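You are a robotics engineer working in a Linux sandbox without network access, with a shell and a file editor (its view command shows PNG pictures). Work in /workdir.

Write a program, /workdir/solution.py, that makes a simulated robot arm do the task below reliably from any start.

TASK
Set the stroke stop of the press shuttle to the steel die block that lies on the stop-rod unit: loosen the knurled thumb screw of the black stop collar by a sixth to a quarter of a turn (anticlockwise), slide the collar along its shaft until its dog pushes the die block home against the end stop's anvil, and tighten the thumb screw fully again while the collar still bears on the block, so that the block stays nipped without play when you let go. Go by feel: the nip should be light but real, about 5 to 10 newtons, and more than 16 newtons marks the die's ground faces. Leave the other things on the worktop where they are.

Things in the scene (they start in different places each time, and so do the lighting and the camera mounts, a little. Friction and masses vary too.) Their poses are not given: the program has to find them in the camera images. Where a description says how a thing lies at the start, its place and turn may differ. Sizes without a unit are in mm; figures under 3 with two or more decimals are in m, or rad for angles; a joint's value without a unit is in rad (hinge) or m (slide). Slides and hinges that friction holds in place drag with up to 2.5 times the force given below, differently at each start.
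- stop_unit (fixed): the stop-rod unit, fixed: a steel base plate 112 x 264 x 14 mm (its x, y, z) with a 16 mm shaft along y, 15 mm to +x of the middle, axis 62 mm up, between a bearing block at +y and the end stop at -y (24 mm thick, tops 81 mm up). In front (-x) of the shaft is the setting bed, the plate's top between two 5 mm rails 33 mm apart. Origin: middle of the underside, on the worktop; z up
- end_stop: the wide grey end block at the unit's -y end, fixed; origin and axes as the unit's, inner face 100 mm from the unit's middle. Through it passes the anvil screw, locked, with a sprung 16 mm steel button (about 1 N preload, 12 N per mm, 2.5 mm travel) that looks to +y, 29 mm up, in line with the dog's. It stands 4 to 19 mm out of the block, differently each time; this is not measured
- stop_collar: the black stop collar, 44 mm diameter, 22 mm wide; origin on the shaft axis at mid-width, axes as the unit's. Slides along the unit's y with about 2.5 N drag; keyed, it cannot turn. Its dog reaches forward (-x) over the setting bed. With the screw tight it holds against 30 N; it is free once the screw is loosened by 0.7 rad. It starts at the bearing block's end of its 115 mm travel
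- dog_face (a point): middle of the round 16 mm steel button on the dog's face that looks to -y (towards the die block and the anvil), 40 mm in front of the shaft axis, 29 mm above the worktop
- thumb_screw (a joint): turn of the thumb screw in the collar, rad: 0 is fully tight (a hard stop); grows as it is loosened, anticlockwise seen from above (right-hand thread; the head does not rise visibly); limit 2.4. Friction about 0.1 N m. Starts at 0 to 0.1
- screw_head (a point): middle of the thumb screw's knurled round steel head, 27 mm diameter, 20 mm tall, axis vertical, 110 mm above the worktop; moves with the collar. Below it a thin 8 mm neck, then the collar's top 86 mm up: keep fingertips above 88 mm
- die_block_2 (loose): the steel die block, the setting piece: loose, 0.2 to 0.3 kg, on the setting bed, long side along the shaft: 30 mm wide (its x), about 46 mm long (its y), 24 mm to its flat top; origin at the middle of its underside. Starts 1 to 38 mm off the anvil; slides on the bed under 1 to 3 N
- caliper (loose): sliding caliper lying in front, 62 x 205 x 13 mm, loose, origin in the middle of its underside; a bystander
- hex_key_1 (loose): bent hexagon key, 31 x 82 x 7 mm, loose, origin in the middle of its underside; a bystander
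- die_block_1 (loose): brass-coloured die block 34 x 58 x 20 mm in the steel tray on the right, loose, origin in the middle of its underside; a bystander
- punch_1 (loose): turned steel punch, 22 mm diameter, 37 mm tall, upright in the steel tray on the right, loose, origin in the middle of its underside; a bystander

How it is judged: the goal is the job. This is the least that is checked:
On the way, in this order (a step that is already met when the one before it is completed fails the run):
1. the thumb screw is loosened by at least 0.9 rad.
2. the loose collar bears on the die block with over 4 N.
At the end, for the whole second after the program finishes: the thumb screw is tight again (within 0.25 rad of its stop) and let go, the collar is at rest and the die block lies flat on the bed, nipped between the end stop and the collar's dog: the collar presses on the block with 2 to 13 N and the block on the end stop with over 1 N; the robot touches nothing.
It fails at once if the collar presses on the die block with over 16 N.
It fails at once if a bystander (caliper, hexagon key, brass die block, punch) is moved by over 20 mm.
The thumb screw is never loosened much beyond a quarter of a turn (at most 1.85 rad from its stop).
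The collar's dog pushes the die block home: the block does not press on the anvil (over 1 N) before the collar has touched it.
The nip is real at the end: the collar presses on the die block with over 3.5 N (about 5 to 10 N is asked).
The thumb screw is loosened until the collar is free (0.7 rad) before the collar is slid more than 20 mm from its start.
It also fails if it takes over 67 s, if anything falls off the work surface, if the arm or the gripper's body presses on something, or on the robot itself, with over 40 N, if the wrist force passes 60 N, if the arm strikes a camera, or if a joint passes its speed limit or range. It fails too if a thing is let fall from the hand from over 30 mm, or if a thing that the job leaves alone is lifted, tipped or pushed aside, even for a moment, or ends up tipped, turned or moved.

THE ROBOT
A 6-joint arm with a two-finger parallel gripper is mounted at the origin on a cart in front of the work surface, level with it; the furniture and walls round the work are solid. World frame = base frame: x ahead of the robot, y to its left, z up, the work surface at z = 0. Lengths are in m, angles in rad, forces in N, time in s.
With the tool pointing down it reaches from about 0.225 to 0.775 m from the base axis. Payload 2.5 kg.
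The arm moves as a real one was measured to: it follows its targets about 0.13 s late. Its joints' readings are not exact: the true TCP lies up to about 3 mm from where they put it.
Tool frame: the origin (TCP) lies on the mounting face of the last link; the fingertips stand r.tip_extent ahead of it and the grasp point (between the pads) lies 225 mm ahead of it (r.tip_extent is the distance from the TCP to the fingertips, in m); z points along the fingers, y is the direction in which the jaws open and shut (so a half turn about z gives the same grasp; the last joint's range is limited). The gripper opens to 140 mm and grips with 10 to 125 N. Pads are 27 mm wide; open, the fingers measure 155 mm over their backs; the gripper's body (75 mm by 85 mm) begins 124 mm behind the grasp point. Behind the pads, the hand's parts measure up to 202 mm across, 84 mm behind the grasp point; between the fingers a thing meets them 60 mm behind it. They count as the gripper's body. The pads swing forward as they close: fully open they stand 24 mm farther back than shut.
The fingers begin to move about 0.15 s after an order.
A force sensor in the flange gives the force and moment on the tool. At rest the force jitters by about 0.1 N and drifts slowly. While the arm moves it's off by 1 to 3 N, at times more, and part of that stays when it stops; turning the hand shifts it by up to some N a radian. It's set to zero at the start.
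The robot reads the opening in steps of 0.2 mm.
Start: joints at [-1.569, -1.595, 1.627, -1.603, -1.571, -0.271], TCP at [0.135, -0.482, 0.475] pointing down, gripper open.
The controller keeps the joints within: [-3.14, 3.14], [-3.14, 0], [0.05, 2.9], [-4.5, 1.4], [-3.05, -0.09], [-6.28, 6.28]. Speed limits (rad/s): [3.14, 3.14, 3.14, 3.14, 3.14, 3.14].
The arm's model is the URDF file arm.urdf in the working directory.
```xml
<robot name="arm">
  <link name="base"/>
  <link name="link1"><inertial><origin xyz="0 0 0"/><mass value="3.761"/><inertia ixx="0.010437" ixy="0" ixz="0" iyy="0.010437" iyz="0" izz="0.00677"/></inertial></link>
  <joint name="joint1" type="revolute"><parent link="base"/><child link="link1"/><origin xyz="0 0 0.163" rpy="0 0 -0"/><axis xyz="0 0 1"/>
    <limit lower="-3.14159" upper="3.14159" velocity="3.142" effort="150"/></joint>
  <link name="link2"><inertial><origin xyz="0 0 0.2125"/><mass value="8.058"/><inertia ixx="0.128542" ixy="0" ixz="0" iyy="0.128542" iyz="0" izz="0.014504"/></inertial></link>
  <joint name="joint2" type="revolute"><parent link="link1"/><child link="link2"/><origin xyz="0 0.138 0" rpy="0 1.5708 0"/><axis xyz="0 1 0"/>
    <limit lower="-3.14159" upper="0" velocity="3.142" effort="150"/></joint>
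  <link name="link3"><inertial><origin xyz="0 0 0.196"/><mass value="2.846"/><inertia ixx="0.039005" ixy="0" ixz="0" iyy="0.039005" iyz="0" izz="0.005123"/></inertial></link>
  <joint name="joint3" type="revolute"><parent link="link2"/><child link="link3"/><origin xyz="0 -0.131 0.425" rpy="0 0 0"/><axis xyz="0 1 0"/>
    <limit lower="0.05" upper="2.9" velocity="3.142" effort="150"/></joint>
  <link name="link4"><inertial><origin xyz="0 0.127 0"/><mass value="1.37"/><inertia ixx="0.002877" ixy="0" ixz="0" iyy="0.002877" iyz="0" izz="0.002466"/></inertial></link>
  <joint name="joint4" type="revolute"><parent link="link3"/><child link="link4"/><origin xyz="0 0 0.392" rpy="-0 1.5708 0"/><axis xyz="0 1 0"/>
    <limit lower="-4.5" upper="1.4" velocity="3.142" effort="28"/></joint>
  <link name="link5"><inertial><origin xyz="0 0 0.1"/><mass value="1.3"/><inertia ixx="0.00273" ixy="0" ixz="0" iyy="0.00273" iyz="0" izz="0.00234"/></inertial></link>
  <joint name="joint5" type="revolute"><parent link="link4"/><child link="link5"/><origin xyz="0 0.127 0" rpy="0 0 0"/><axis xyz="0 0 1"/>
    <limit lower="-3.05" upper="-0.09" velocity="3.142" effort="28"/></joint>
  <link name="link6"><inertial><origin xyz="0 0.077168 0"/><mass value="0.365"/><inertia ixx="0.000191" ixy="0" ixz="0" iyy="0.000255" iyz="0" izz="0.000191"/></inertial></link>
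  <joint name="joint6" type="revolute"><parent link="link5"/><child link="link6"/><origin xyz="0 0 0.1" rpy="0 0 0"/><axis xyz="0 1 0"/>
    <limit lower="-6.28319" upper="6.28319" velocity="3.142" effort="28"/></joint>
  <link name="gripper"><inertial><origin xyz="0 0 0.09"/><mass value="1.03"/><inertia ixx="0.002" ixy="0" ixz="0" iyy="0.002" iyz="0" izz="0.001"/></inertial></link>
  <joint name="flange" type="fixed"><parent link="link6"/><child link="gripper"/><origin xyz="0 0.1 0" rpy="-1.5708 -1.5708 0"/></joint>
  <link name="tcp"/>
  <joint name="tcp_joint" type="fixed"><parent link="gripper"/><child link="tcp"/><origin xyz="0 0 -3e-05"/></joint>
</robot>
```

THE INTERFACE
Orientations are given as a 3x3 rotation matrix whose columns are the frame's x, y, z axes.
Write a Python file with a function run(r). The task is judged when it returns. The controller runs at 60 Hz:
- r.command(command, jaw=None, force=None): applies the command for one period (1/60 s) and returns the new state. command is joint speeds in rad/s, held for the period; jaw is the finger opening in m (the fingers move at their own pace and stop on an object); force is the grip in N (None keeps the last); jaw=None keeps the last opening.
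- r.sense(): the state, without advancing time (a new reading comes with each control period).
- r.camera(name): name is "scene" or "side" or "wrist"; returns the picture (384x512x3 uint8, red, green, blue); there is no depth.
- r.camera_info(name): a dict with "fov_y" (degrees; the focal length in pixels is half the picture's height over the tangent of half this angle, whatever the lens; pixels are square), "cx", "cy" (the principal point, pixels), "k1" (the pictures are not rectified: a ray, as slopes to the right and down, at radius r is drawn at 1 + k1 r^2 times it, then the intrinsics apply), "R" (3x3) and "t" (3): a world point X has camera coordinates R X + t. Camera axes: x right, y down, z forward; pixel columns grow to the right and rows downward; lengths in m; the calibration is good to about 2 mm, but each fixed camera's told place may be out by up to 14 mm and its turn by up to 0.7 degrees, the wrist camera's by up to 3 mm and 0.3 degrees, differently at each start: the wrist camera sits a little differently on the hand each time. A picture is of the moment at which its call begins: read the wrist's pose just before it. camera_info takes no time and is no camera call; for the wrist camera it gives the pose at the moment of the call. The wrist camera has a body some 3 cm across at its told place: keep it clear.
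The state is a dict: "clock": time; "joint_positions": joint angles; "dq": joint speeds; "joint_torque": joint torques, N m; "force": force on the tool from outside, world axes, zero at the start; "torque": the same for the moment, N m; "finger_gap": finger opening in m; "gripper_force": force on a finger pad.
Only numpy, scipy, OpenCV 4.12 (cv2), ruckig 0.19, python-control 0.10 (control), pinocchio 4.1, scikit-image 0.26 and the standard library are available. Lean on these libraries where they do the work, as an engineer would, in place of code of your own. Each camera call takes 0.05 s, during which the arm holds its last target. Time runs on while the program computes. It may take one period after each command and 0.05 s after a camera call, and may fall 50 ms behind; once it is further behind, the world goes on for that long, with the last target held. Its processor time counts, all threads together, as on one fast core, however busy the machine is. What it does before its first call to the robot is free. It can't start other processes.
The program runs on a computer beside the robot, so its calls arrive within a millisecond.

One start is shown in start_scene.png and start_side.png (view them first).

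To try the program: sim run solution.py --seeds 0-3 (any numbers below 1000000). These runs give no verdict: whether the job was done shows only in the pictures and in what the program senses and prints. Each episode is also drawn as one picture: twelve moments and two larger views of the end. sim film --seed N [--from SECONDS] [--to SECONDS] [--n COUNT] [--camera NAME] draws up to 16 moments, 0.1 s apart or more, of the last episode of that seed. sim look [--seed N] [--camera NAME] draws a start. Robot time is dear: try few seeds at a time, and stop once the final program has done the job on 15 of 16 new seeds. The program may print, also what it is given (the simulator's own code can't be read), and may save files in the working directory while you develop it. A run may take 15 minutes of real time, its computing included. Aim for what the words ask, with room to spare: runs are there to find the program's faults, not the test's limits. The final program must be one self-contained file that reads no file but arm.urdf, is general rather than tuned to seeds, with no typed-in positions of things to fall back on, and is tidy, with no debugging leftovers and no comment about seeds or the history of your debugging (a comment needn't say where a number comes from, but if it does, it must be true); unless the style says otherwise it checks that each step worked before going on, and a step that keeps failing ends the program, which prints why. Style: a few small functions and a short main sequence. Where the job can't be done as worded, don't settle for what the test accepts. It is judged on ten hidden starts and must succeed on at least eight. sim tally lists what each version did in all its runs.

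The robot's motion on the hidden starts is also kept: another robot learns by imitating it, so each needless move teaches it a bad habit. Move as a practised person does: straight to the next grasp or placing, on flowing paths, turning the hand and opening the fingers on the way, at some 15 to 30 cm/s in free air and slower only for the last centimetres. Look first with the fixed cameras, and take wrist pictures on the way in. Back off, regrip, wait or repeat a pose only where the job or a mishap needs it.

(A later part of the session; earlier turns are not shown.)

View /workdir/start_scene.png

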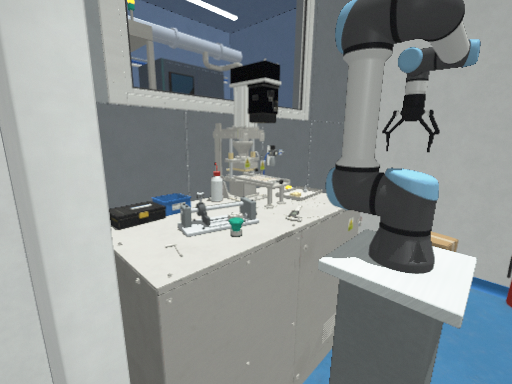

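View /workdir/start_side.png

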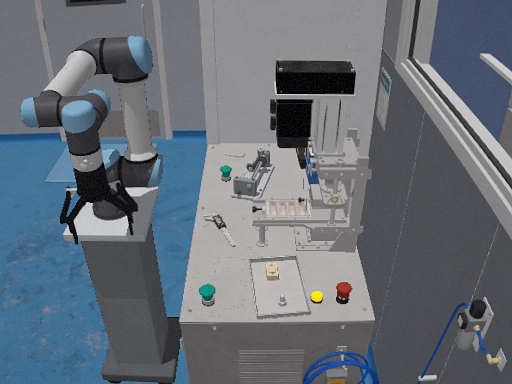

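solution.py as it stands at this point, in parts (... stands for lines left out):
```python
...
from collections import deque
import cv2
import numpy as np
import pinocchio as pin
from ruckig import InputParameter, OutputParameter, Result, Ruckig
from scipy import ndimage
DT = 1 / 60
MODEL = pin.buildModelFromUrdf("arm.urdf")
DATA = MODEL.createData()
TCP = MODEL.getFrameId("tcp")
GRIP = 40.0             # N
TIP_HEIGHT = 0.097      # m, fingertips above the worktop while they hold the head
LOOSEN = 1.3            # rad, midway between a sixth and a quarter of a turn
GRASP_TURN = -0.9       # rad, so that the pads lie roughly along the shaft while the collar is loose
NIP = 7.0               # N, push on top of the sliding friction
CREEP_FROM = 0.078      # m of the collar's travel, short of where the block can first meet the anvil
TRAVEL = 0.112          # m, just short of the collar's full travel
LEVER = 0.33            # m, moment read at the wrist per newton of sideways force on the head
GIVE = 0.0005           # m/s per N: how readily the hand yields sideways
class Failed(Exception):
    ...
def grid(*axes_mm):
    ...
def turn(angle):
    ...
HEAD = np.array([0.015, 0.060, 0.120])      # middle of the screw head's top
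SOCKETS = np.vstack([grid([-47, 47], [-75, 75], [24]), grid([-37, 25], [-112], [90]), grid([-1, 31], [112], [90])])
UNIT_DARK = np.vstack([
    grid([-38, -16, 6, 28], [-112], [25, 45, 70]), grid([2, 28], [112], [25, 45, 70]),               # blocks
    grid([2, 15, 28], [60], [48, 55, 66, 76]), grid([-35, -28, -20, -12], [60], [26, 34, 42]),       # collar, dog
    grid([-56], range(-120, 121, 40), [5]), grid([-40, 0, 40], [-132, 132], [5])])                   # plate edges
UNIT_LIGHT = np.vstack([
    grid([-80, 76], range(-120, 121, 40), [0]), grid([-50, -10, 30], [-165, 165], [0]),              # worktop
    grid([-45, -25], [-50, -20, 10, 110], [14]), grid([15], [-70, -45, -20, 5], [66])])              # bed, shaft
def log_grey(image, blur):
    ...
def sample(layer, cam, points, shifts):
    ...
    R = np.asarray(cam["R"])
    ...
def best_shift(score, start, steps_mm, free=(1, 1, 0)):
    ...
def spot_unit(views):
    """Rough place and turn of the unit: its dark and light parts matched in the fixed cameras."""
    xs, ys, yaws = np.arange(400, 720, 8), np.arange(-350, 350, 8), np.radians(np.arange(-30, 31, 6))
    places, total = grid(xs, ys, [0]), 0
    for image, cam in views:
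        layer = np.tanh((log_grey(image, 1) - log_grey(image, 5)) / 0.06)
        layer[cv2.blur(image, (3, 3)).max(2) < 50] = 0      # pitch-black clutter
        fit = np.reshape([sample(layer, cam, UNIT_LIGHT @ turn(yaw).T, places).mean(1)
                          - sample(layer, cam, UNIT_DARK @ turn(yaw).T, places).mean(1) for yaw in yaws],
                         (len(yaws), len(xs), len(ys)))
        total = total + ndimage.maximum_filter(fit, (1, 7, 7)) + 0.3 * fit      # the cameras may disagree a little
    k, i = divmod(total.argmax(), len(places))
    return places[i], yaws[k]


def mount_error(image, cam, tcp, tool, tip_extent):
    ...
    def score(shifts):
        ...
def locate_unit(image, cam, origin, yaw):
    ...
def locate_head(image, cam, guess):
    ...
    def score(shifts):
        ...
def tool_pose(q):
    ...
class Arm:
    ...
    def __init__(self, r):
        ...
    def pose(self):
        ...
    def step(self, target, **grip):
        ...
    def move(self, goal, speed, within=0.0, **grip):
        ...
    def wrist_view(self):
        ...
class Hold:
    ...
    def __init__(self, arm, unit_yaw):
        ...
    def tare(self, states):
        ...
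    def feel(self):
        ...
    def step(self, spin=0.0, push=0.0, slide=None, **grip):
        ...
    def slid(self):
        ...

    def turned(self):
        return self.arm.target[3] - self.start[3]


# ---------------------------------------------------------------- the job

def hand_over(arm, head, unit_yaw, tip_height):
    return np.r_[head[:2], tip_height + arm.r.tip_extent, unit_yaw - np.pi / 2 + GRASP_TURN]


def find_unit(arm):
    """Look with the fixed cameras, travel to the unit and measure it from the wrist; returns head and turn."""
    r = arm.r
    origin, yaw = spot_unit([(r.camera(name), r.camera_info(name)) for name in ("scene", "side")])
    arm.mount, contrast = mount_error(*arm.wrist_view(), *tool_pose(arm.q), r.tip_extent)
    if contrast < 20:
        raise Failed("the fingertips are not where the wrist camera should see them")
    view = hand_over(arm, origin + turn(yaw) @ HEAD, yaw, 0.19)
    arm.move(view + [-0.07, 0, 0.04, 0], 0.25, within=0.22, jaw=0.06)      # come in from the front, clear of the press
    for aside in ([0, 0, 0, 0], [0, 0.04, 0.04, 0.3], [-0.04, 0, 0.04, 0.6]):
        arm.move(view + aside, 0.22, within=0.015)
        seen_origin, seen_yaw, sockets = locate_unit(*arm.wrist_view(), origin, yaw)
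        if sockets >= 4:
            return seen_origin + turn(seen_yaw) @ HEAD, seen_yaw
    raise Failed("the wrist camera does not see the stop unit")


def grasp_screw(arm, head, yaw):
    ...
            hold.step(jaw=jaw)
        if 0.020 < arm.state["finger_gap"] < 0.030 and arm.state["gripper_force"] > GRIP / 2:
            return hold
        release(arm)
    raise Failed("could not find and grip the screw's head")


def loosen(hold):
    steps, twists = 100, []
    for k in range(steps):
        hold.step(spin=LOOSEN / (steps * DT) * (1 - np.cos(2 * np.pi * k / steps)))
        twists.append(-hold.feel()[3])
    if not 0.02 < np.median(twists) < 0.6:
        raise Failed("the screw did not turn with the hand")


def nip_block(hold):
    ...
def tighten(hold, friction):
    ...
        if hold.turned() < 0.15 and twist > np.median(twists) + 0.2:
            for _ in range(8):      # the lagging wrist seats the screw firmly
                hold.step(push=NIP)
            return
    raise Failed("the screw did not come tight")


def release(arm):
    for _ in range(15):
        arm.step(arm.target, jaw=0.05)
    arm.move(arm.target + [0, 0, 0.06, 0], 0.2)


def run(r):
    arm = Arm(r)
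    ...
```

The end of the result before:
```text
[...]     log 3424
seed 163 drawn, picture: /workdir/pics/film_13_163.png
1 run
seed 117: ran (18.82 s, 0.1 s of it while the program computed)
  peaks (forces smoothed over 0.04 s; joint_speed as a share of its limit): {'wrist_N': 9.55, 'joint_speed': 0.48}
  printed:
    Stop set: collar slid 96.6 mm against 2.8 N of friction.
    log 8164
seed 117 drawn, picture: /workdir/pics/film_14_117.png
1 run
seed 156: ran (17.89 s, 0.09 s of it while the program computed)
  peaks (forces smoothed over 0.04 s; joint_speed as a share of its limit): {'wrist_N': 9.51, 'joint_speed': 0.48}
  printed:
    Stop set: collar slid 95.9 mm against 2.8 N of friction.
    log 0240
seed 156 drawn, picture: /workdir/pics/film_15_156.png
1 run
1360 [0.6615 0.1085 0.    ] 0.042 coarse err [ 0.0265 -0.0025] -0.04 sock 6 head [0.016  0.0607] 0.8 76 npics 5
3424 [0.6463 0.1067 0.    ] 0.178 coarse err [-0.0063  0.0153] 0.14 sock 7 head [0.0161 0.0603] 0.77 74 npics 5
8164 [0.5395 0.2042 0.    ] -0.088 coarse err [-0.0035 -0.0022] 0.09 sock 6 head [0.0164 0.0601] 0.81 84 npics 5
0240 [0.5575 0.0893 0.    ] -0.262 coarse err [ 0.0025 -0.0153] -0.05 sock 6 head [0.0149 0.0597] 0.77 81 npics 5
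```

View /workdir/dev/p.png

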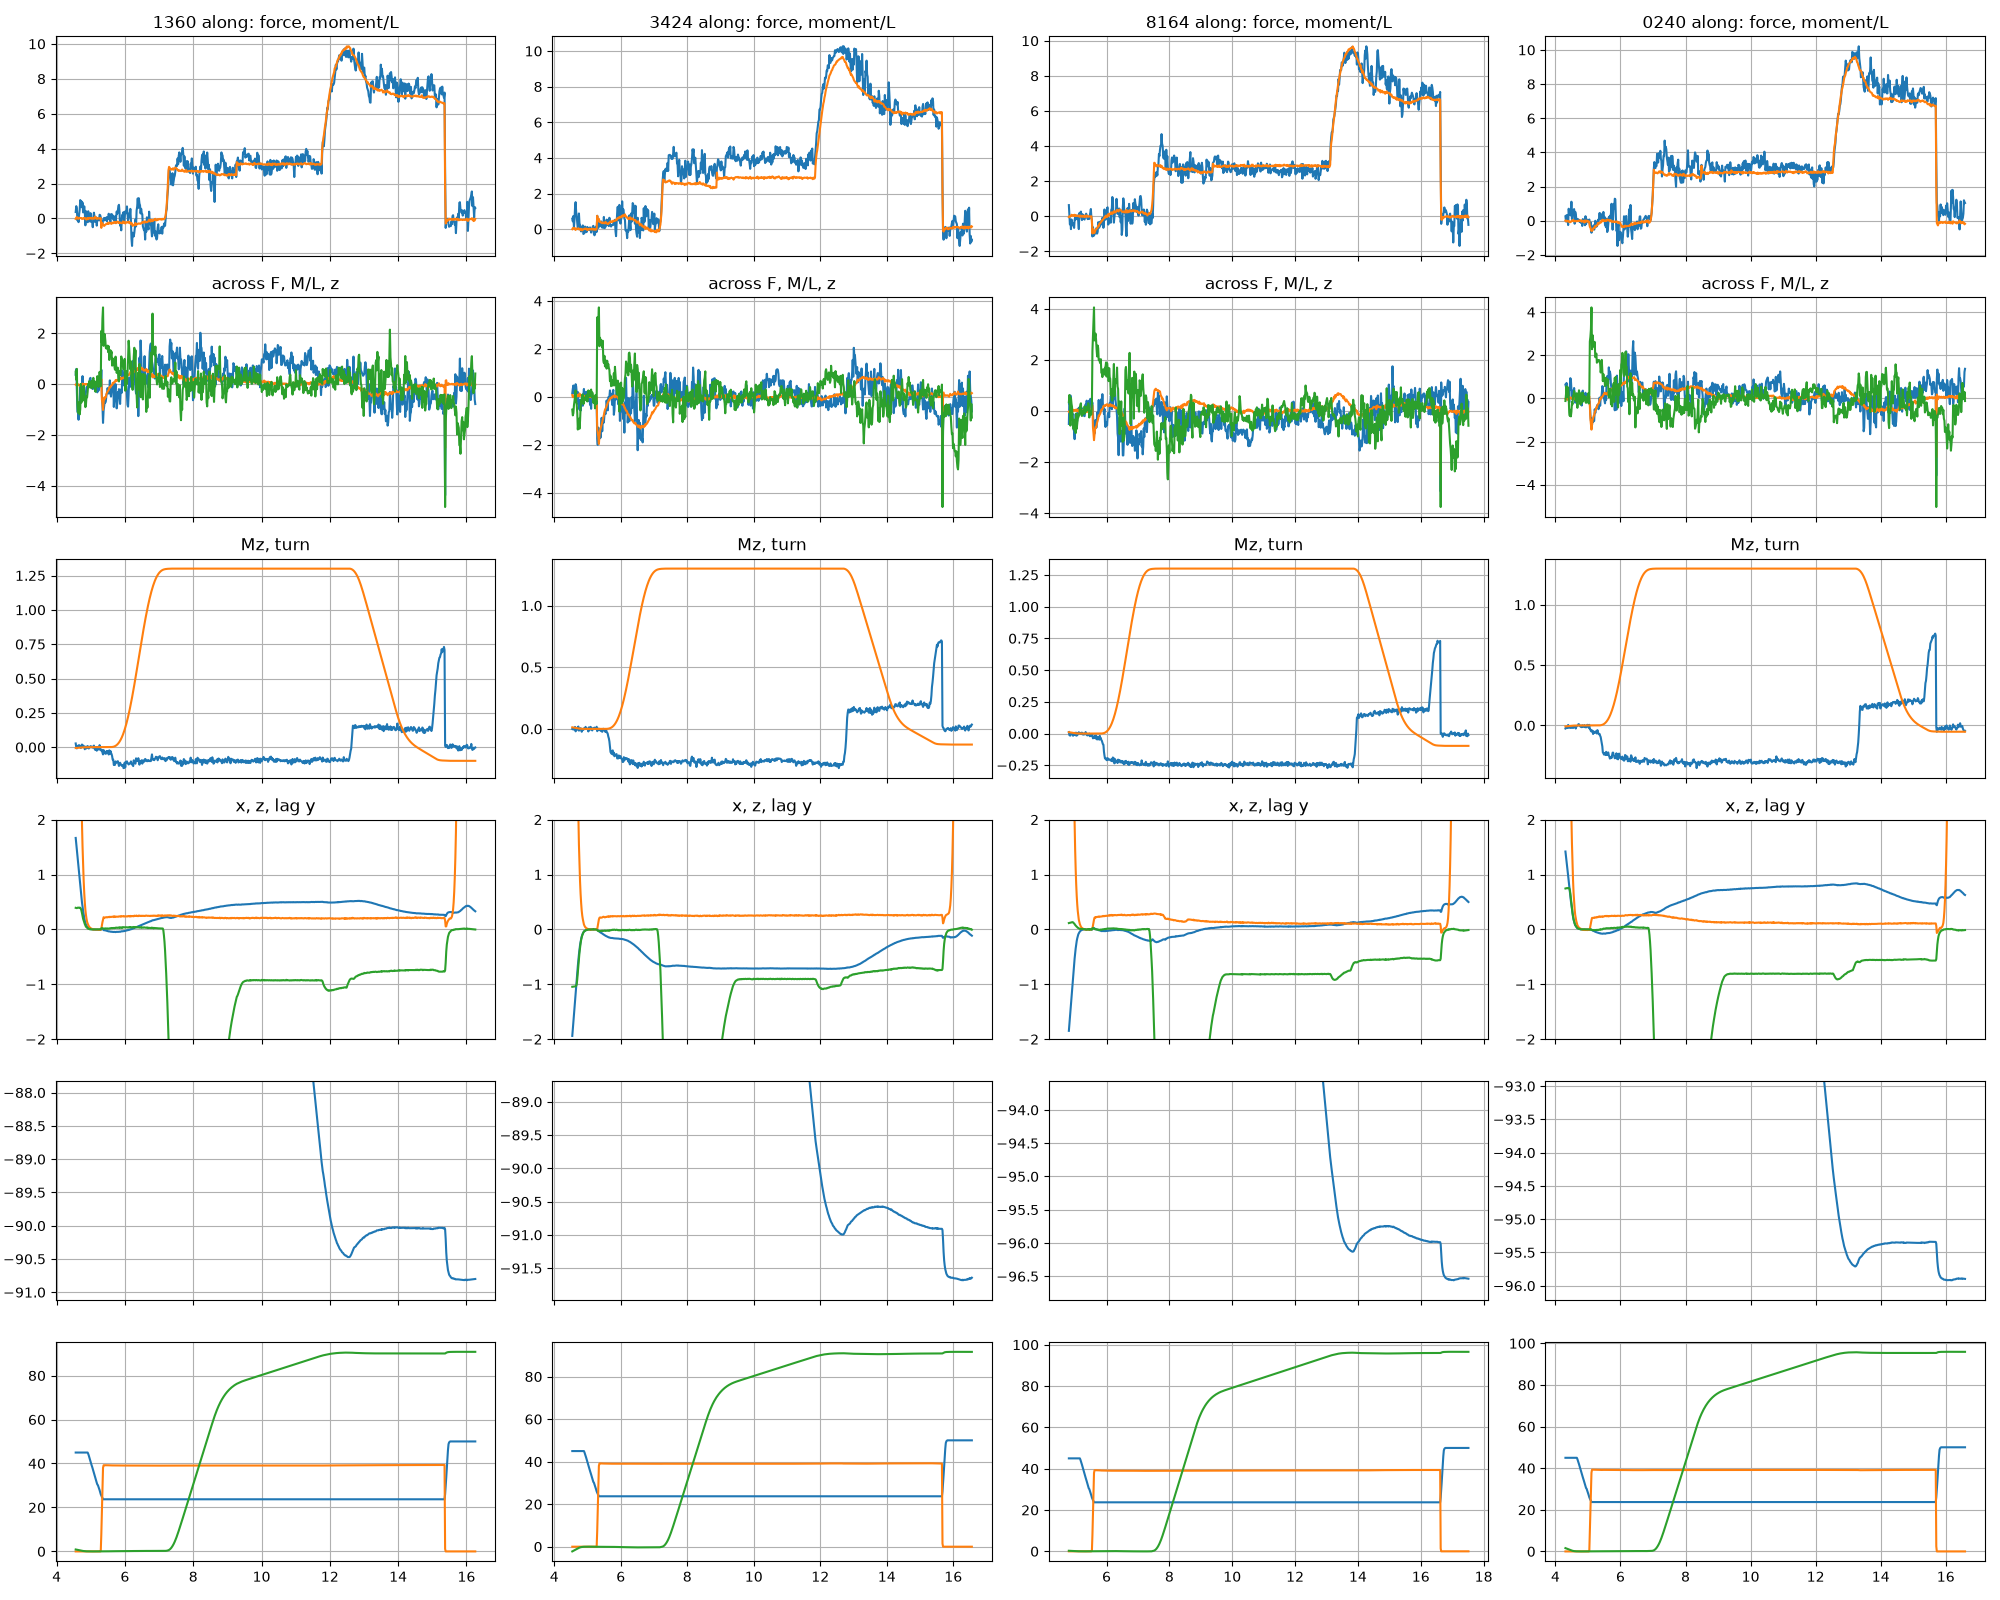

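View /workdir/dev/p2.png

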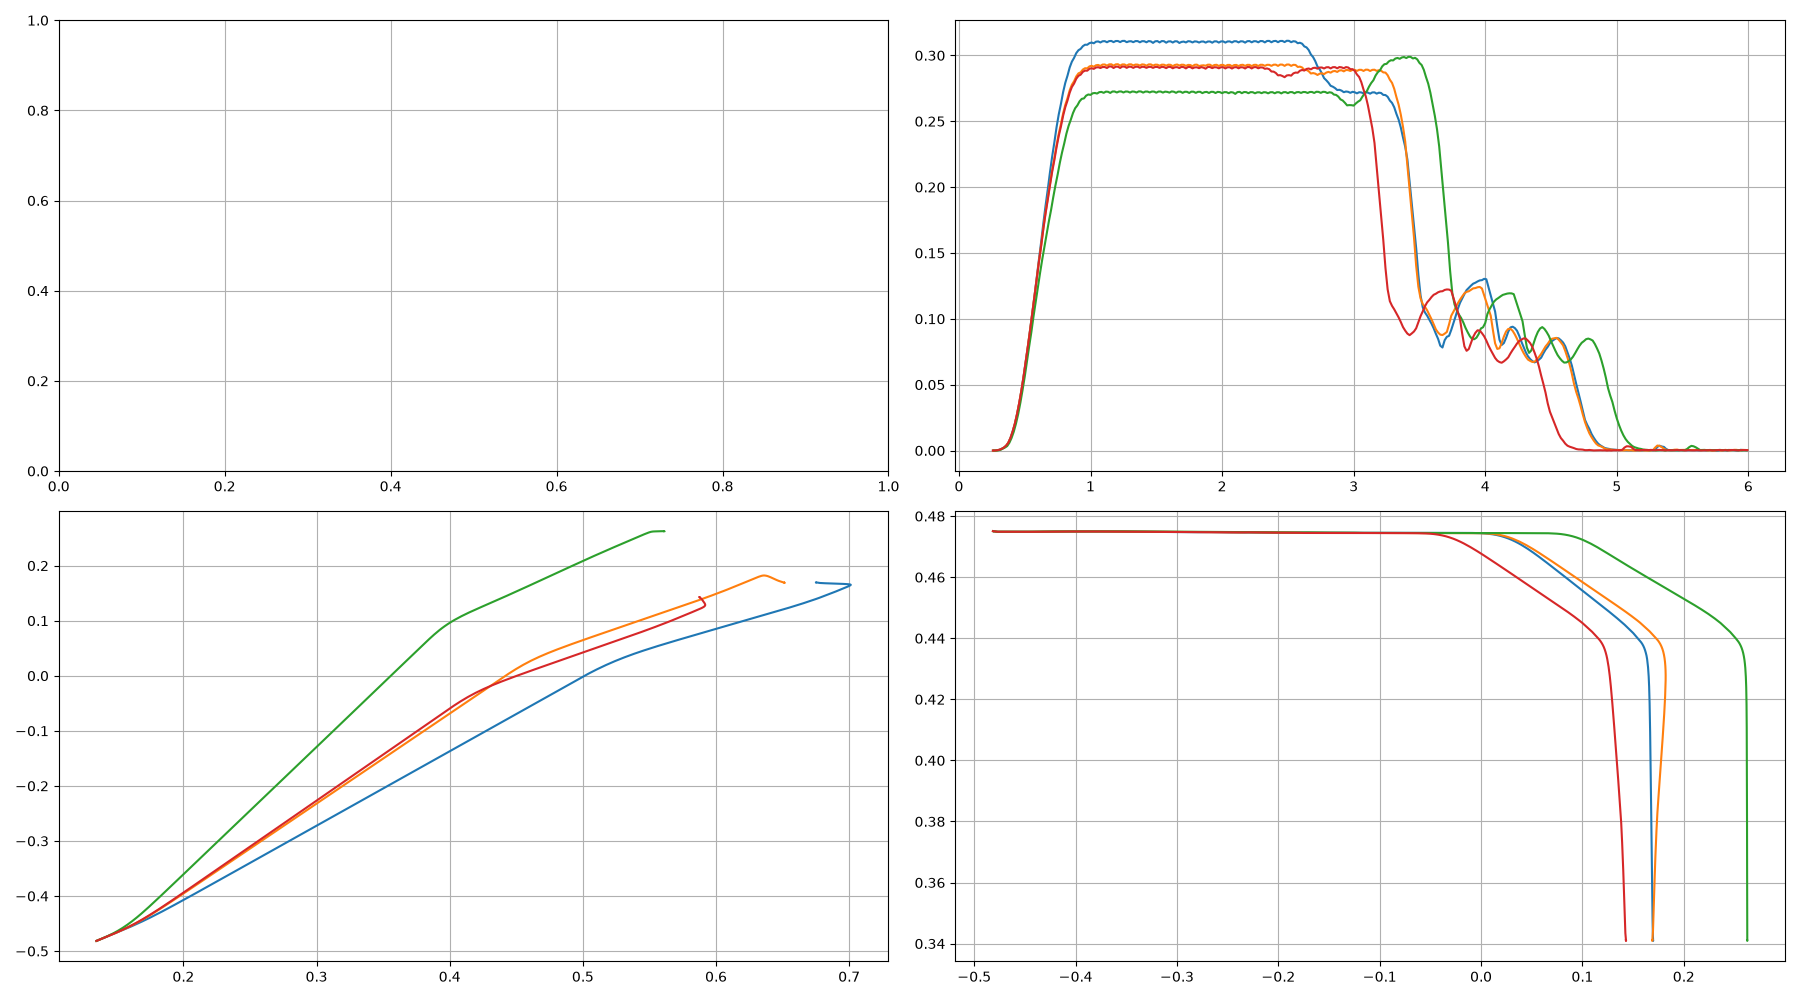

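```bash
cd /workdir; python - <<'E'
s=open('solution.py').read()
def rep(a,b):
    global s
    assert s.count(a)==1,a; s=s.replace(a,b)
rep("    if not 0.02 < np.median(twists) < 0.6:\n","    if not 0.02 < np.median(twists[25:40]) < 0.6:      # early in the turn, before the sensor drifts\n")
rep("def loosen(hold):\n",'def loosen(hold):\n    """Turn the screw anticlockwise in one smooth stroke; its friction should be felt, but no more."""\n')
rep("def release(arm):\n",'def release(arm):\n    """Open the fingers and lift clear."""\n')
rep("def hand_over(arm, head, unit_yaw, tip_height):\n",'def hand_over(arm, head, unit_yaw, tip_height):\n    """The pose that puts the hand over the head, turned for the grasp."""\n')
rep("and measure it from the wrist; returns head and turn.","and measure it from the wrist; returns head and yaw.")
rep("Rough place and turn of the unit: its dark and light parts matched in the fixed cameras.","Rough place and turn of the unit: its dark and light parts matched over the reachable worktop.")
open('solution.py','w').write(s)
E
cat solution.py; sim run solution.py --seeds 1000-1007
```

```text
"""Set the stroke stop: loosen the collar's thumb screw, nip the die block by feel, tighten the screw.

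One grasp of the screw's head, from above, serves for all three. The fixed cameras find the unit roughly
and the wrist camera finds the head on the way in; from there on the wrist's force sensor guides the hand.
"""
from collections import deque

import cv2
import numpy as np
import pinocchio as pin
from ruckig import InputParameter, OutputParameter, Result, Ruckig
from scipy import ndimage

DT = 1 / 60
MODEL = pin.buildModelFromUrdf("arm.urdf")
DATA = MODEL.createData()
TCP = MODEL.getFrameId("tcp")

GRIP = 40.0             # N
TIP_HEIGHT = 0.097      # m, fingertips above the worktop while they hold the head
LOOSEN = 1.3            # rad, midway between a sixth and a quarter of a turn
GRASP_TURN = -0.9       # rad, so that the pads lie roughly along the shaft while the collar is loose
NIP = 7.0               # N, push on top of the sliding friction
CREEP_FROM = 0.078      # m of the collar's travel, short of where the block can first meet the anvil
TRAVEL = 0.112          # m, just short of the collar's full travel
LEVER = 0.33            # m, moment read at the wrist per newton of sideways force on the head
GIVE = 0.0005           # m/s per N: how readily the hand yields sideways


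class Failed(Exception):
    """A step did not work; the message says why."""


def grid(*axes_mm):
    """All combinations of the given millimetre coordinates, as points in metres."""
    return np.stack(np.meshgrid(*axes_mm, indexing="ij"), -1).reshape(-1, 3) / 1000


def turn(angle):
    c, s = np.cos(angle), np.sin(angle)
    return np.array([[c, -s, 0], [s, c, 0], [0, 0, 1]])


# ---------------------------------------------------------------- seeing

# The stop unit in its own frame, with the collar at the bearing block's end.
HEAD = np.array([0.015, 0.060, 0.120])      # middle of the screw head's top
SOCKETS = np.vstack([grid([-47, 47], [-75, 75], [24]), grid([-37, 25], [-112], [90]), grid([-1, 31], [112], [90])])
UNIT_DARK = np.vstack([
    grid([-38, -16, 6, 28], [-112], [25, 45, 70]), grid([2, 28], [112], [25, 45, 70]),               # blocks
    grid([2, 15, 28], [60], [48, 55, 66, 76]), grid([-35, -28, -20, -12], [60], [26, 34, 42]),       # collar, dog
    grid([-56], range(-120, 121, 40), [5]), grid([-40, 0, 40], [-132, 132], [5])])                   # plate edges
UNIT_LIGHT = np.vstack([
    grid([-80, 76], range(-120, 121, 40), [0]), grid([-50, -10, 30], [-165, 165], [0]),              # worktop
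    grid([-45, -25], [-50, -20, 10, 110], [14]), grid([15], [-70, -45, -20, 5], [66])])              # bed, shaft


def log_grey(image, blur):
    grey = cv2.cvtColor(image, cv2.COLOR_RGB2GRAY).astype(np.float32)
    return cv2.GaussianBlur(np.log(grey + 10), (0, 0), blur)


def sample(layer, cam, points, shifts):
    """A picture layer's values at the world points, for each shift of them: [shift, point]."""
    R = np.asarray(cam["R"])
    x, y, z = np.float32(R @ shifts.T)[:, :, None] + np.float32(R @ points.T + np.c_[cam["t"]])[:, None, :]
    x, y = x / z, y / z
    focal = layer.shape[0] / 2 / np.tan(np.radians(cam["fov_y"]) / 2)
    scale = float(focal) * (1 + float(cam["k1"]) * (x * x + y * y))
    return cv2.remap(layer, x * scale + float(cam["cx"]), y * scale + float(cam["cy"]), cv2.INTER_LINEAR)


def best_shift(score, start, steps_mm, free=(1, 1, 0)):
    """Coarse-to-fine search for the shift that scores highest; returns it and its score."""
    for step in steps_mm:
        shifts = start + grid(*(step * np.arange(-6 * f, 6 * f + 1) for f in free))
        scores = score(shifts)
        start = shifts[scores.argmax()]
    return start, scores.max()


def spot_unit(views):
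    """Rough place and turn of the unit: its dark and light parts matched over the reachable worktop."""
    xs, ys, yaws = np.arange(400, 720, 8), np.arange(-350, 350, 8), np.radians(np.arange(-30, 31, 6))
    places, total = grid(xs, ys, [0]), 0
    for image, cam in views:
        layer = np.tanh((log_grey(image, 1) - log_grey(image, 5)) / 0.06)
        layer[cv2.blur(image, (3, 3)).max(2) < 50] = 0      # pitch-black clutter
        fit = np.reshape([sample(layer, cam, UNIT_LIGHT @ turn(yaw).T, places).mean(1)
                          - sample(layer, cam, UNIT_DARK @ turn(yaw).T, places).mean(1) for yaw in yaws],
                         (len(yaws), len(xs), len(ys)))
        total = total + ndimage.maximum_filter(fit, (1, 7, 7)) + 0.3 * fit      # the cameras may disagree a little
    k, i = divmod(total.argmax(), len(places))
    return places[i], yaws[k]


def mount_error(image, cam, tcp, tool, tip_extent):
    """How far the open fingertips appear from where the wrist camera's told pose puts them (tool frame)."""
    tip = 1000 * tip_extent - 24
    along = np.linspace(-11, 11, 12)
    dark = np.vstack([grid(along, [-70.6, 70.6], [tip]), grid([12.9], [-75, -73.5, -72, 72, 73.5, 75], [tip])])
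    light = np.vstack([grid(along, [-69.4, 69.4], [tip]), grid([14.1], [-75, -73.5, -72, 72, 73.5, 75], [tip])])
    layer = cv2.GaussianBlur(np.float32(image.max(2)), (0, 0), 1.2)

    def score(shifts):
        a, b = (sample(layer, cam, tcp + p @ tool.T, shifts @ tool.T) for p in (light, dark))
        return (a - b).mean(1)
    return best_shift(score, np.zeros(3), (0.8, 0.15), free=(1, 1, 1))


def locate_unit(image, cam, origin, yaw):
    """Refine the unit's place and turn on its cap screws' sockets; also returns how many are seen."""
    grey = log_grey(image, 1)
    ring = cv2.circle(np.zeros((11, 11), np.uint8), (5, 5), 5, 1)
    spots = np.clip(cv2.erode(grey, ring) - grey, 0, None)
    wide = cv2.dilate(np.minimum(spots, 0.3), np.ones((3, 3)))
    for layer, step, count, yaw_step in ((wide, 2.5, 24, 0.02), (cv2.GaussianBlur(spots, (0, 0), 1), 0.3, 12, 0.002)):
        offsets = step * np.arange(-count, count + 1)
        places, yaws = origin + grid(offsets, offsets, [0]), yaw + yaw_step * np.arange(-14, 15)
        fit = np.array([sample(layer, cam, SOCKETS @ turn(a).T, places).sum(1) for a in yaws])
        k, i = divmod(fit.argmax(), len(places))
        origin, yaw = places[i], yaws[k]
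    return origin, yaw, np.sum(sample(wide, cam, SOCKETS @ turn(yaw).T, origin[None]) > 0.1)


def locate_head(image, cam, guess):
    """Middle of the dark disc in the screw head's bright top, and the contrast across its rim."""
    angles = np.linspace(0, 2 * np.pi, 48, endpoint=False)
    circle = np.c_[np.cos(angles), np.sin(angles), 0 * angles]
    grey = log_grey(image, 0.8)

    def score(shifts):
        step = sample(grey, cam, 0.0075 * circle, shifts) - sample(grey, cam, 0.0060 * circle, shifts)
        return np.tanh(step / 0.4).mean(1)
    return best_shift(score, guess, (1.0, 0.15))


# ---------------------------------------------------------------- moving and feeling

def tool_pose(q):
    pin.framesForwardKinematics(MODEL, DATA, q)
    return DATA.oMf[TCP].translation.copy(), DATA.oMf[TCP].rotation.copy()


class Arm:
    """The arm with its tool pointing down; a pose is (x, y, z, yaw) of the TCP."""

    def __init__(self, r):
        self.r, self.state = r, r.sense()
        self.q = np.array(self.state["joint_positions"])
        self.home = self.target = self.pose()
        self.speed, self.accel, self.mount = np.zeros(4), np.zeros(4), np.zeros(3)

    def pose(self):
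        p, R = tool_pose(self.state["joint_positions"])
        return np.r_[p, np.arctan2(R[0, 0], -R[1, 0]) - np.pi / 2]

    def step(self, target, **grip):
        """One control period towards a target pose."""
        q, down = self.q, turn(target[3]) @ np.diag([1, -1, -1])
        for _ in range(2):
            p, R = tool_pose(q)
            J = pin.computeFrameJacobian(MODEL, DATA, q, TCP, pin.LOCAL_WORLD_ALIGNED)
            q = q + np.linalg.solve(J, np.r_[target[:3] - p, pin.log3(down @ R.T)])
        self.state = self.r.command((q - self.q) / DT, **grip)
        self.q, self.target = q, np.array(target)
        self.speed = self.accel = np.zeros(4)

    def move(self, goal, speed, within=0.0, **grip):
        """Head for a pose; with `within`, return that far short of it, still moving, so the next move blends in."""
        planner, plan, out = Ruckig(4, DT), InputParameter(4), OutputParameter(4)
        plan.current_position, plan.current_velocity, plan.current_acceleration = self.target, self.speed, self.accel
        plan.target_position = goal
        plan.max_velocity, plan.max_acceleration, plan.max_jerk = [speed] * 3 + [1], [0.6] * 3 + [3], [4] * 3 + [20]
        result = Result.Working
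        while result == Result.Working and np.linalg.norm((goal - self.target)[:3]) >= within:
            result = planner.update(plan, out)
            out.pass_to_input(plan)
            self.step(np.array(out.new_position), **grip)
            self.speed, self.accel = np.array(out.new_velocity), np.array(out.new_acceleration)

    def wrist_view(self):
        """A wrist picture and its camera, corrected for the mount's error."""
        cam = dict(self.r.camera_info("wrist"))
        cam["t"] = cam["t"] + cam["R"] @ tool_pose(self.r.sense()["joint_positions"])[1] @ self.mount
        return self.r.camera("wrist"), cam


class Hold:
    """The hand round the screw's head: feels the load in the unit's axes and yields to it."""

    def __init__(self, arm, unit_yaw):
        self.arm, self.axes, self.start = arm, turn(unit_yaw), arm.target
        self.zero = self.bias = None

    def tare(self, states):
        """Zero the sensor on unloaded readings. Its drift since the start gives the bias that turns with the hand."""
        self.zero = np.mean([np.c_[s["force"], s["torque"]] for s in states], 0)
        swing = turn(self.start[3]) - turn(self.arm.home[3])
        self.bias = np.linalg.pinv(swing, rcond=1e-6) @ self.zero

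    def feel(self):
        """Force across the shaft, along it and up, and the twist. Sideways forces come from the quieter moments."""
        state = self.arm.state
        drift = (turn(self.arm.pose()[3]) - turn(self.start[3])) @ self.bias
        force, moment = (self.axes.T @ (np.c_[state["force"], state["torque"]] - self.zero - drift)).T
        return np.array([-moment[1] / LEVER, moment[0] / LEVER, force[2], moment[2]])

    def step(self, spin=0.0, push=0.0, slide=None, **grip):
        """One period: turn at `spin`, and either bear towards the anvil with `push` or go there at speed `slide`."""
        across, along, up, _ = self.feel()
        if max(abs(across), abs(along), abs(up)) > 25:
            raise Failed("unexpected load on the hand")
        velocity = [GIVE * across, GIVE * (along - push) if slide is None else -slide, 0.3 * GIVE * up]
        self.arm.step(self.arm.target + DT * np.r_[self.axes @ velocity, spin], **grip)

    def slid(self):
        return (self.start - self.arm.target)[:3] @ self.axes[:, 1]

    def turned(self):
        return self.arm.target[3] - self.start[3]


# ---------------------------------------------------------------- the job

def hand_over(arm, head, unit_yaw, tip_height):
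    """The pose that puts the hand over the head, turned for the grasp."""
    return np.r_[head[:2], tip_height + arm.r.tip_extent, unit_yaw - np.pi / 2 + GRASP_TURN]


def find_unit(arm):
    """Look with the fixed cameras, travel to the unit and measure it from the wrist; returns head and yaw."""
    r = arm.r
    origin, yaw = spot_unit([(r.camera(name), r.camera_info(name)) for name in ("scene", "side")])
    arm.mount, contrast = mount_error(*arm.wrist_view(), *tool_pose(arm.q), r.tip_extent)
    if contrast < 20:
        raise Failed("the fingertips are not where the wrist camera should see them")
    view = hand_over(arm, origin + turn(yaw) @ HEAD, yaw, 0.19)
    arm.move(view + [-0.07, 0, 0.04, 0], 0.25, within=0.22, jaw=0.06)      # come in from the front, clear of the press
    for aside in ([0, 0, 0, 0], [0, 0.04, 0.04, 0.3], [-0.04, 0, 0.04, 0.6]):
        arm.move(view + aside, 0.22, within=0.015)
        seen_origin, seen_yaw, sockets = locate_unit(*arm.wrist_view(), origin, yaw)
        if sockets >= 4:
            return seen_origin + turn(seen_yaw) @ HEAD, seen_yaw
    raise Failed("the wrist camera does not see the stop unit")


def grasp_screw(arm, head, yaw):
    """Take a close look at the head on the way down, and close the fingers gently on it."""
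    for look_height in (0.125, 0.17, 0.2):
        arm.move(hand_over(arm, head, yaw, look_height), 0.12, within=0.02, jaw=0.045)
        seen_head, contrast = locate_head(*arm.wrist_view(), head)
        if contrast < 0.25:
            continue
        arm.move(hand_over(arm, seen_head, yaw, TIP_HEIGHT), 0.09)
        hold, unloaded = Hold(arm, yaw), deque(maxlen=8)
        for jaw in np.linspace(0.045, 0.030, 18):      # the fingers lag, so they touch nothing yet
            arm.step(arm.target, jaw=jaw, force=GRIP)
            unloaded.append(arm.state)
        hold.tare(unloaded)
        for jaw in np.linspace(0.030, 0.010, 24):
            hold.step(jaw=jaw)
        if 0.020 < arm.state["finger_gap"] < 0.030 and arm.state["gripper_force"] > GRIP / 2:
            return hold
        release(arm)
    raise Failed("could not find and grip the screw's head")


def loosen(hold):
    """Turn the screw anticlockwise in one smooth stroke; its friction should be felt, but no more."""
    steps, twists = 100, []
    for k in range(steps):
        hold.step(spin=LOOSEN / (steps * DT) * (1 - np.cos(2 * np.pi * k / steps)))
        twists.append(-hold.feel()[3])
    if not 0.02 < np.median(twists[25:40]) < 0.6:      # early in the turn, before the sensor drifts
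        raise Failed("the screw did not turn with the hand")


def nip_block(hold):
    """Slide until the push stands NIP above its last level stretch, the friction of collar and block."""
    recent, friction, speed = deque(maxlen=6), 0.0, 0.0
    while hold.slid() < TRAVEL:
        push = hold.feel()[1]
        recent.append(push)
        if hold.slid() < 0.015:
            friction = push
            if push > 14:
                raise Failed("the collar does not slide")
        elif np.ptp(recent) < 0.3 and push < friction + NIP / 2:
            friction = np.mean(recent)
        missing = friction + NIP - push
        if missing < 0.3:
            if hold.slid() < CREEP_FROM - 0.01:
                raise Failed("the collar stopped before the block could be home")
            return friction
        cruise = np.clip(0.005 + 2.5 * (CREEP_FROM - hold.slid()), 0.005, 0.05)
        speed = min(cruise * min(missing / 5.5, 1), speed + 0.15 * DT)
        hold.step(slide=speed)
    raise Failed("the collar met no resistance: no block between dog and anvil")


def tighten(hold, friction):
    """Turn the screw to its stop while bearing with NIP, which leaves friction to keep the collar still."""
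    spin, twists = 0.0, []
    while hold.turned() > -0.3:
        spin = min(0.9, spin + 2.5 * DT, 0.15 + 3 * max(hold.turned(), 0))
        hold.step(spin=-spin, push=NIP)
        _, push, _, twist = hold.feel()
        twists.append(twist)
        if hold.turned() > 0.5 and abs(push - NIP) > friction + 2:
            raise Failed("the collar shifted while the screw was tightened")
        if hold.turned() < 0.15 and twist > np.median(twists) + 0.2:
            for _ in range(8):      # the lagging wrist seats the screw firmly
                hold.step(push=NIP)
            return
    raise Failed("the screw did not come tight")


def release(arm):
    """Open the fingers and lift clear."""
    for _ in range(15):
        arm.step(arm.target, jaw=0.05)
    arm.move(arm.target + [0, 0, 0.06, 0], 0.2)


def run(r):
    arm = Arm(r)
    try:
        head, yaw = find_unit(arm)
        hold = grasp_screw(arm, head, yaw)
        loosen(hold)
        friction = nip_block(hold)
        tighten(hold, friction)
        print(f"Stop set: collar slid {1000 * hold.slid():.1f} mm against {friction:.1f} N of friction.")
    except Failed as why:
        print("Stopped:", why)
    release(arm)
seed 1000: ran (17.77 s, 0.09 s of it while the program computed)
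  peaks (forces smoothed over 0.04 s; joint_speed as a share of its limit): {'wrist_N': 9.55, 'joint_speed': 0.48}
  printed:
    Stop set: collar slid 91.0 mm against 2.8 N of friction.
seed 1001: ran (18.44 s, 0.09 s of it while the program computed)
  peaks (forces smoothed over 0.04 s; joint_speed as a share of its limit): {'wrist_N': 9.62, 'joint_speed': 0.48}
  printed:
    Stop set: collar slid 97.1 mm against 2.9 N of friction.
seed 1002: ran (16.54 s, 0.09 s of it while the program computed)
  peaks (forces smoothed over 0.04 s; joint_speed as a share of its limit): {'wrist_N': 9.83, 'joint_speed': 0.48}
  printed:
    Stop set: collar slid 86.9 mm against 3.1 N of friction.
seed 1003: ran (16.16 s, 0.09 s of it while the program computed)
  peaks (forces smoothed over 0.04 s; joint_speed as a share of its limit): {'wrist_N': 9.59, 'joint_speed': 0.48}
  printed:
    Stop set: collar slid 84.6 mm against 3.0 N of friction.
seed 1004: ran (18.33 s, 0.1 s of it while the program computed)
  peaks (forces smoothed over 0.04 s; joint_speed as a share of its limit): {'wrist_N': 9.69, 'joint_speed': 0.48}
  printed:
    Stop set: collar slid 95.1 mm against 3.0 N of friction.
seed 1005: ran (16.77 s, 0.09 s of it while the program computed)
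  peaks (forces smoothed over 0.04 s; joint_speed as a share of its limit): {'wrist_N': 9.87, 'joint_speed': 0.48}
  printed:
    Stop set: collar slid 88.7 mm against 2.9 N of friction.
seed 1006: ran (16.74 s, 0.09 s of it while the program computed)
  peaks (forces smoothed over 0.04 s; joint_speed as a share of its limit): {'wrist_N': 9.65, 'joint_speed': 0.48}
  printed:
    Stop set: collar slid 89.1 mm against 2.9 N of friction.
seed 1007: ran (17.42 s, 0.09 s of it while the program computed)
  peaks (forces smoothed over 0.04 s; joint_speed as a share of its limit): {'wrist_N': 9.6, 'joint_speed': 0.48}
  printed:
    Stop set: collar slid 93.6 mm against 2.9 N of friction.
seed 1000 drawn, picture: /workdir/pics/film_23_1000.png
seed 1001 drawn, picture: /workdir/pics/film_23_1001.png
seed 1002 drawn, picture: /workdir/pics/film_23_1002.png
seed 1003 drawn, picture: /workdir/pics/film_23_1003.png
seed 1004 drawn, picture: /workdir/pics/film_23_1004.png
seed 1005 drawn, picture: /workdir/pics/film_23_1005.png
seed 1006 drawn, picture: /workdir/pics/film_23_1006.png
seed 1007 drawn, picture: /workdir/pics/film_23_1007.png
8 run
```

```bash
cd /workdir; sim run solution.py --seeds 1008-1015 | grep -v drawn; sim tally | tail -4; python -c "
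import cv2,glob,numpy as np
T=[]
for s in range(1000,1016):
    im=cv2.imread(glob.glob(f'pics/film_*_{s}.png')[0])[690:1020,20:500].copy();cv2.putText(im,str(s),(5,20),0,.7,(0,0,255),2);T.append(im)
cv2.imwrite('dev/w.png',np.vstack([np.hstack(T[i:i+4]) for i in range(0,16,4)]))"
```

View /workdir/dev/w.png

```text
seed 1008: ran (18.01 s, 0.09 s of it while the program computed)
  peaks (forces smoothed over 0.04 s; joint_speed as a share of its limit): {'wrist_N': 9.67, 'joint_speed': 0.48}
  printed:
    Stop set: collar slid 95.2 mm against 3.0 N of friction.
seed 1009: ran (18.86 s, 0.09 s of it while the program computed)
  peaks (forces smoothed over 0.04 s; joint_speed as a share of its limit): {'wrist_N': 9.66, 'joint_speed': 0.48}
  printed:
    Stop set: collar slid 99.0 mm against 2.9 N of friction.
seed 1010: ran (19.17 s, 0.09 s of it while the program computed)
  peaks (forces smoothed over 0.04 s; joint_speed as a share of its limit): {'wrist_N': 9.82, 'joint_speed': 0.48}
  printed:
    Stop set: collar slid 97.8 mm against 3.1 N of friction.
seed 1011: ran (17.24 s, 0.09 s of it while the program computed)
  peaks (forces smoothed over 0.04 s; joint_speed as a share of its limit): {'wrist_N': 9.6, 'joint_speed': 0.48}
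  printed:
    Stop set: collar slid 84.3 mm against 2.9 N of friction.
seed 1012: ran (16.84 s, 0.09 s of it while the program computed)
  peaks (forces smoothed over 0.04 s; joint_speed as a share of its limit): {'wrist_N': 9.79, 'joint_speed': 0.48}
  printed:
    Stop set: collar slid 84.4 mm against 3.1 N of friction.
seed 1013: ran (16.82 s, 0.09 s of it while the program computed)
  peaks (forces smoothed over 0.04 s; joint_speed as a share of its limit): {'wrist_N': 9.52, 'joint_speed': 0.48}
  printed:
    Stop set: collar slid 87.7 mm against 2.9 N of friction.
seed 1014: ran (17.41 s, 0.09 s of it while the program computed)
  peaks (forces smoothed over 0.04 s; joint_speed as a share of its limit): {'wrist_N': 9.7, 'joint_speed': 0.48}
  printed:
    Stop set: collar slid 90.7 mm against 2.9 N of friction.
seed 1015: ran (17.83 s, 0.1 s of it while the program computed)
  peaks (forces smoothed over 0.04 s; joint_speed as a share of its limit): {'wrist_N': 9.88, 'joint_speed': 0.48}
  printed:
    Stop set: collar slid 94.2 mm against 3.2 N of friction.
8 run
version 4, dev/logged.py: 4 runs, on seeds 1-4; peak wrist force 10 N, highest fall 0 mm, largest shift of a thing to be left alone 0 mm
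version 5, dev/probe.py: 2 runs, on seeds 5-6; peak wrist force 10 N, highest fall 0 mm, largest shift of a thing to be left alone 0 mm
version 6, dev/logged.py: 4 runs, on seeds 117,133,156,163; peak wrist force 10 N, highest fall 0 mm, largest shift of a thing to be left alone 0 mm
version 7, solution.py as it stands: 16 runs, on seeds 1000-1015; peak wrist force 10 N, highest fall 0 mm, largest shift of a thing to be left alone 0 mm
```

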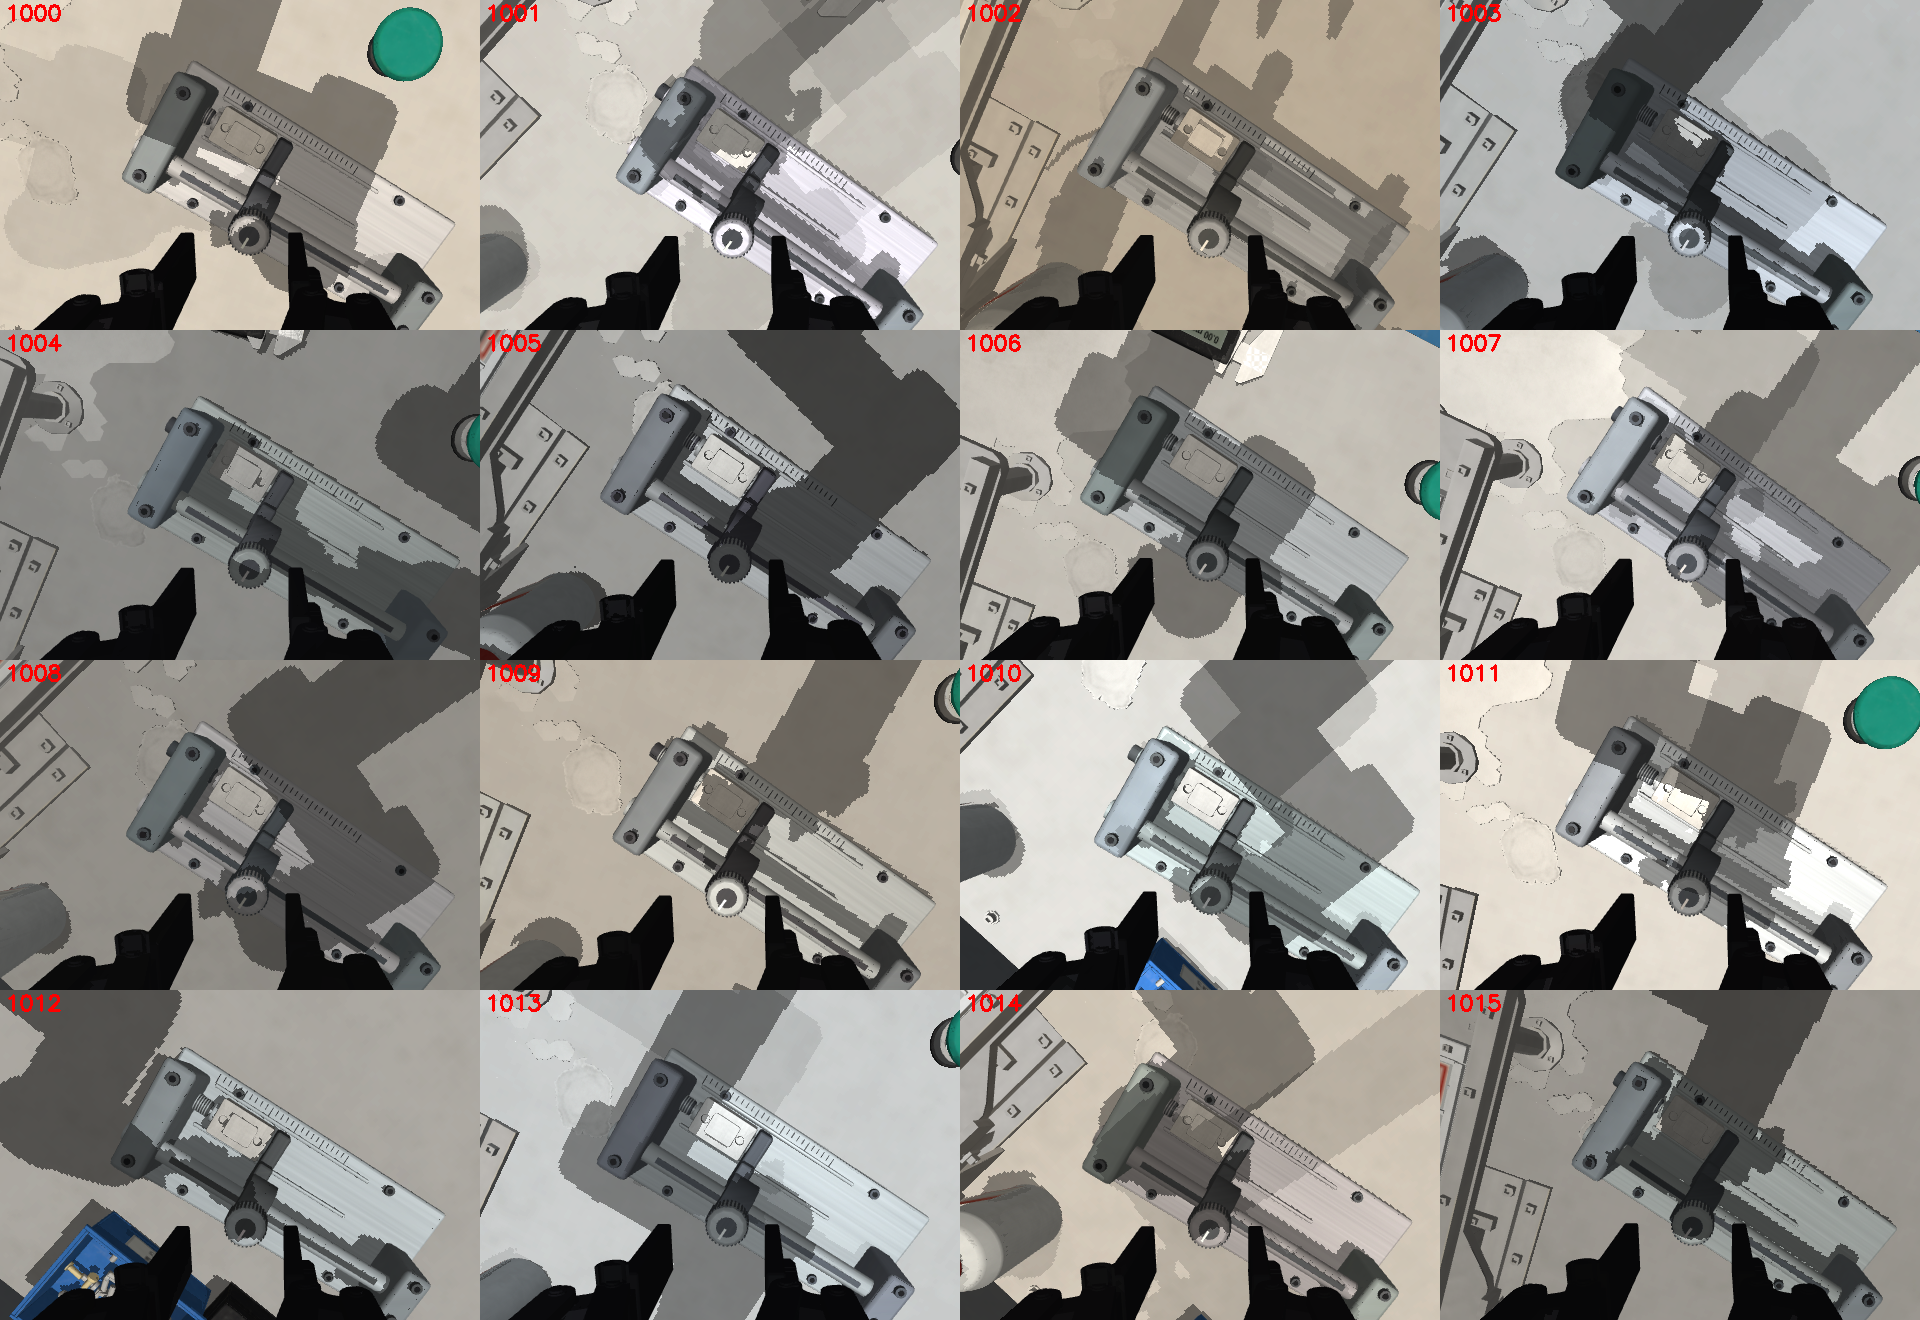

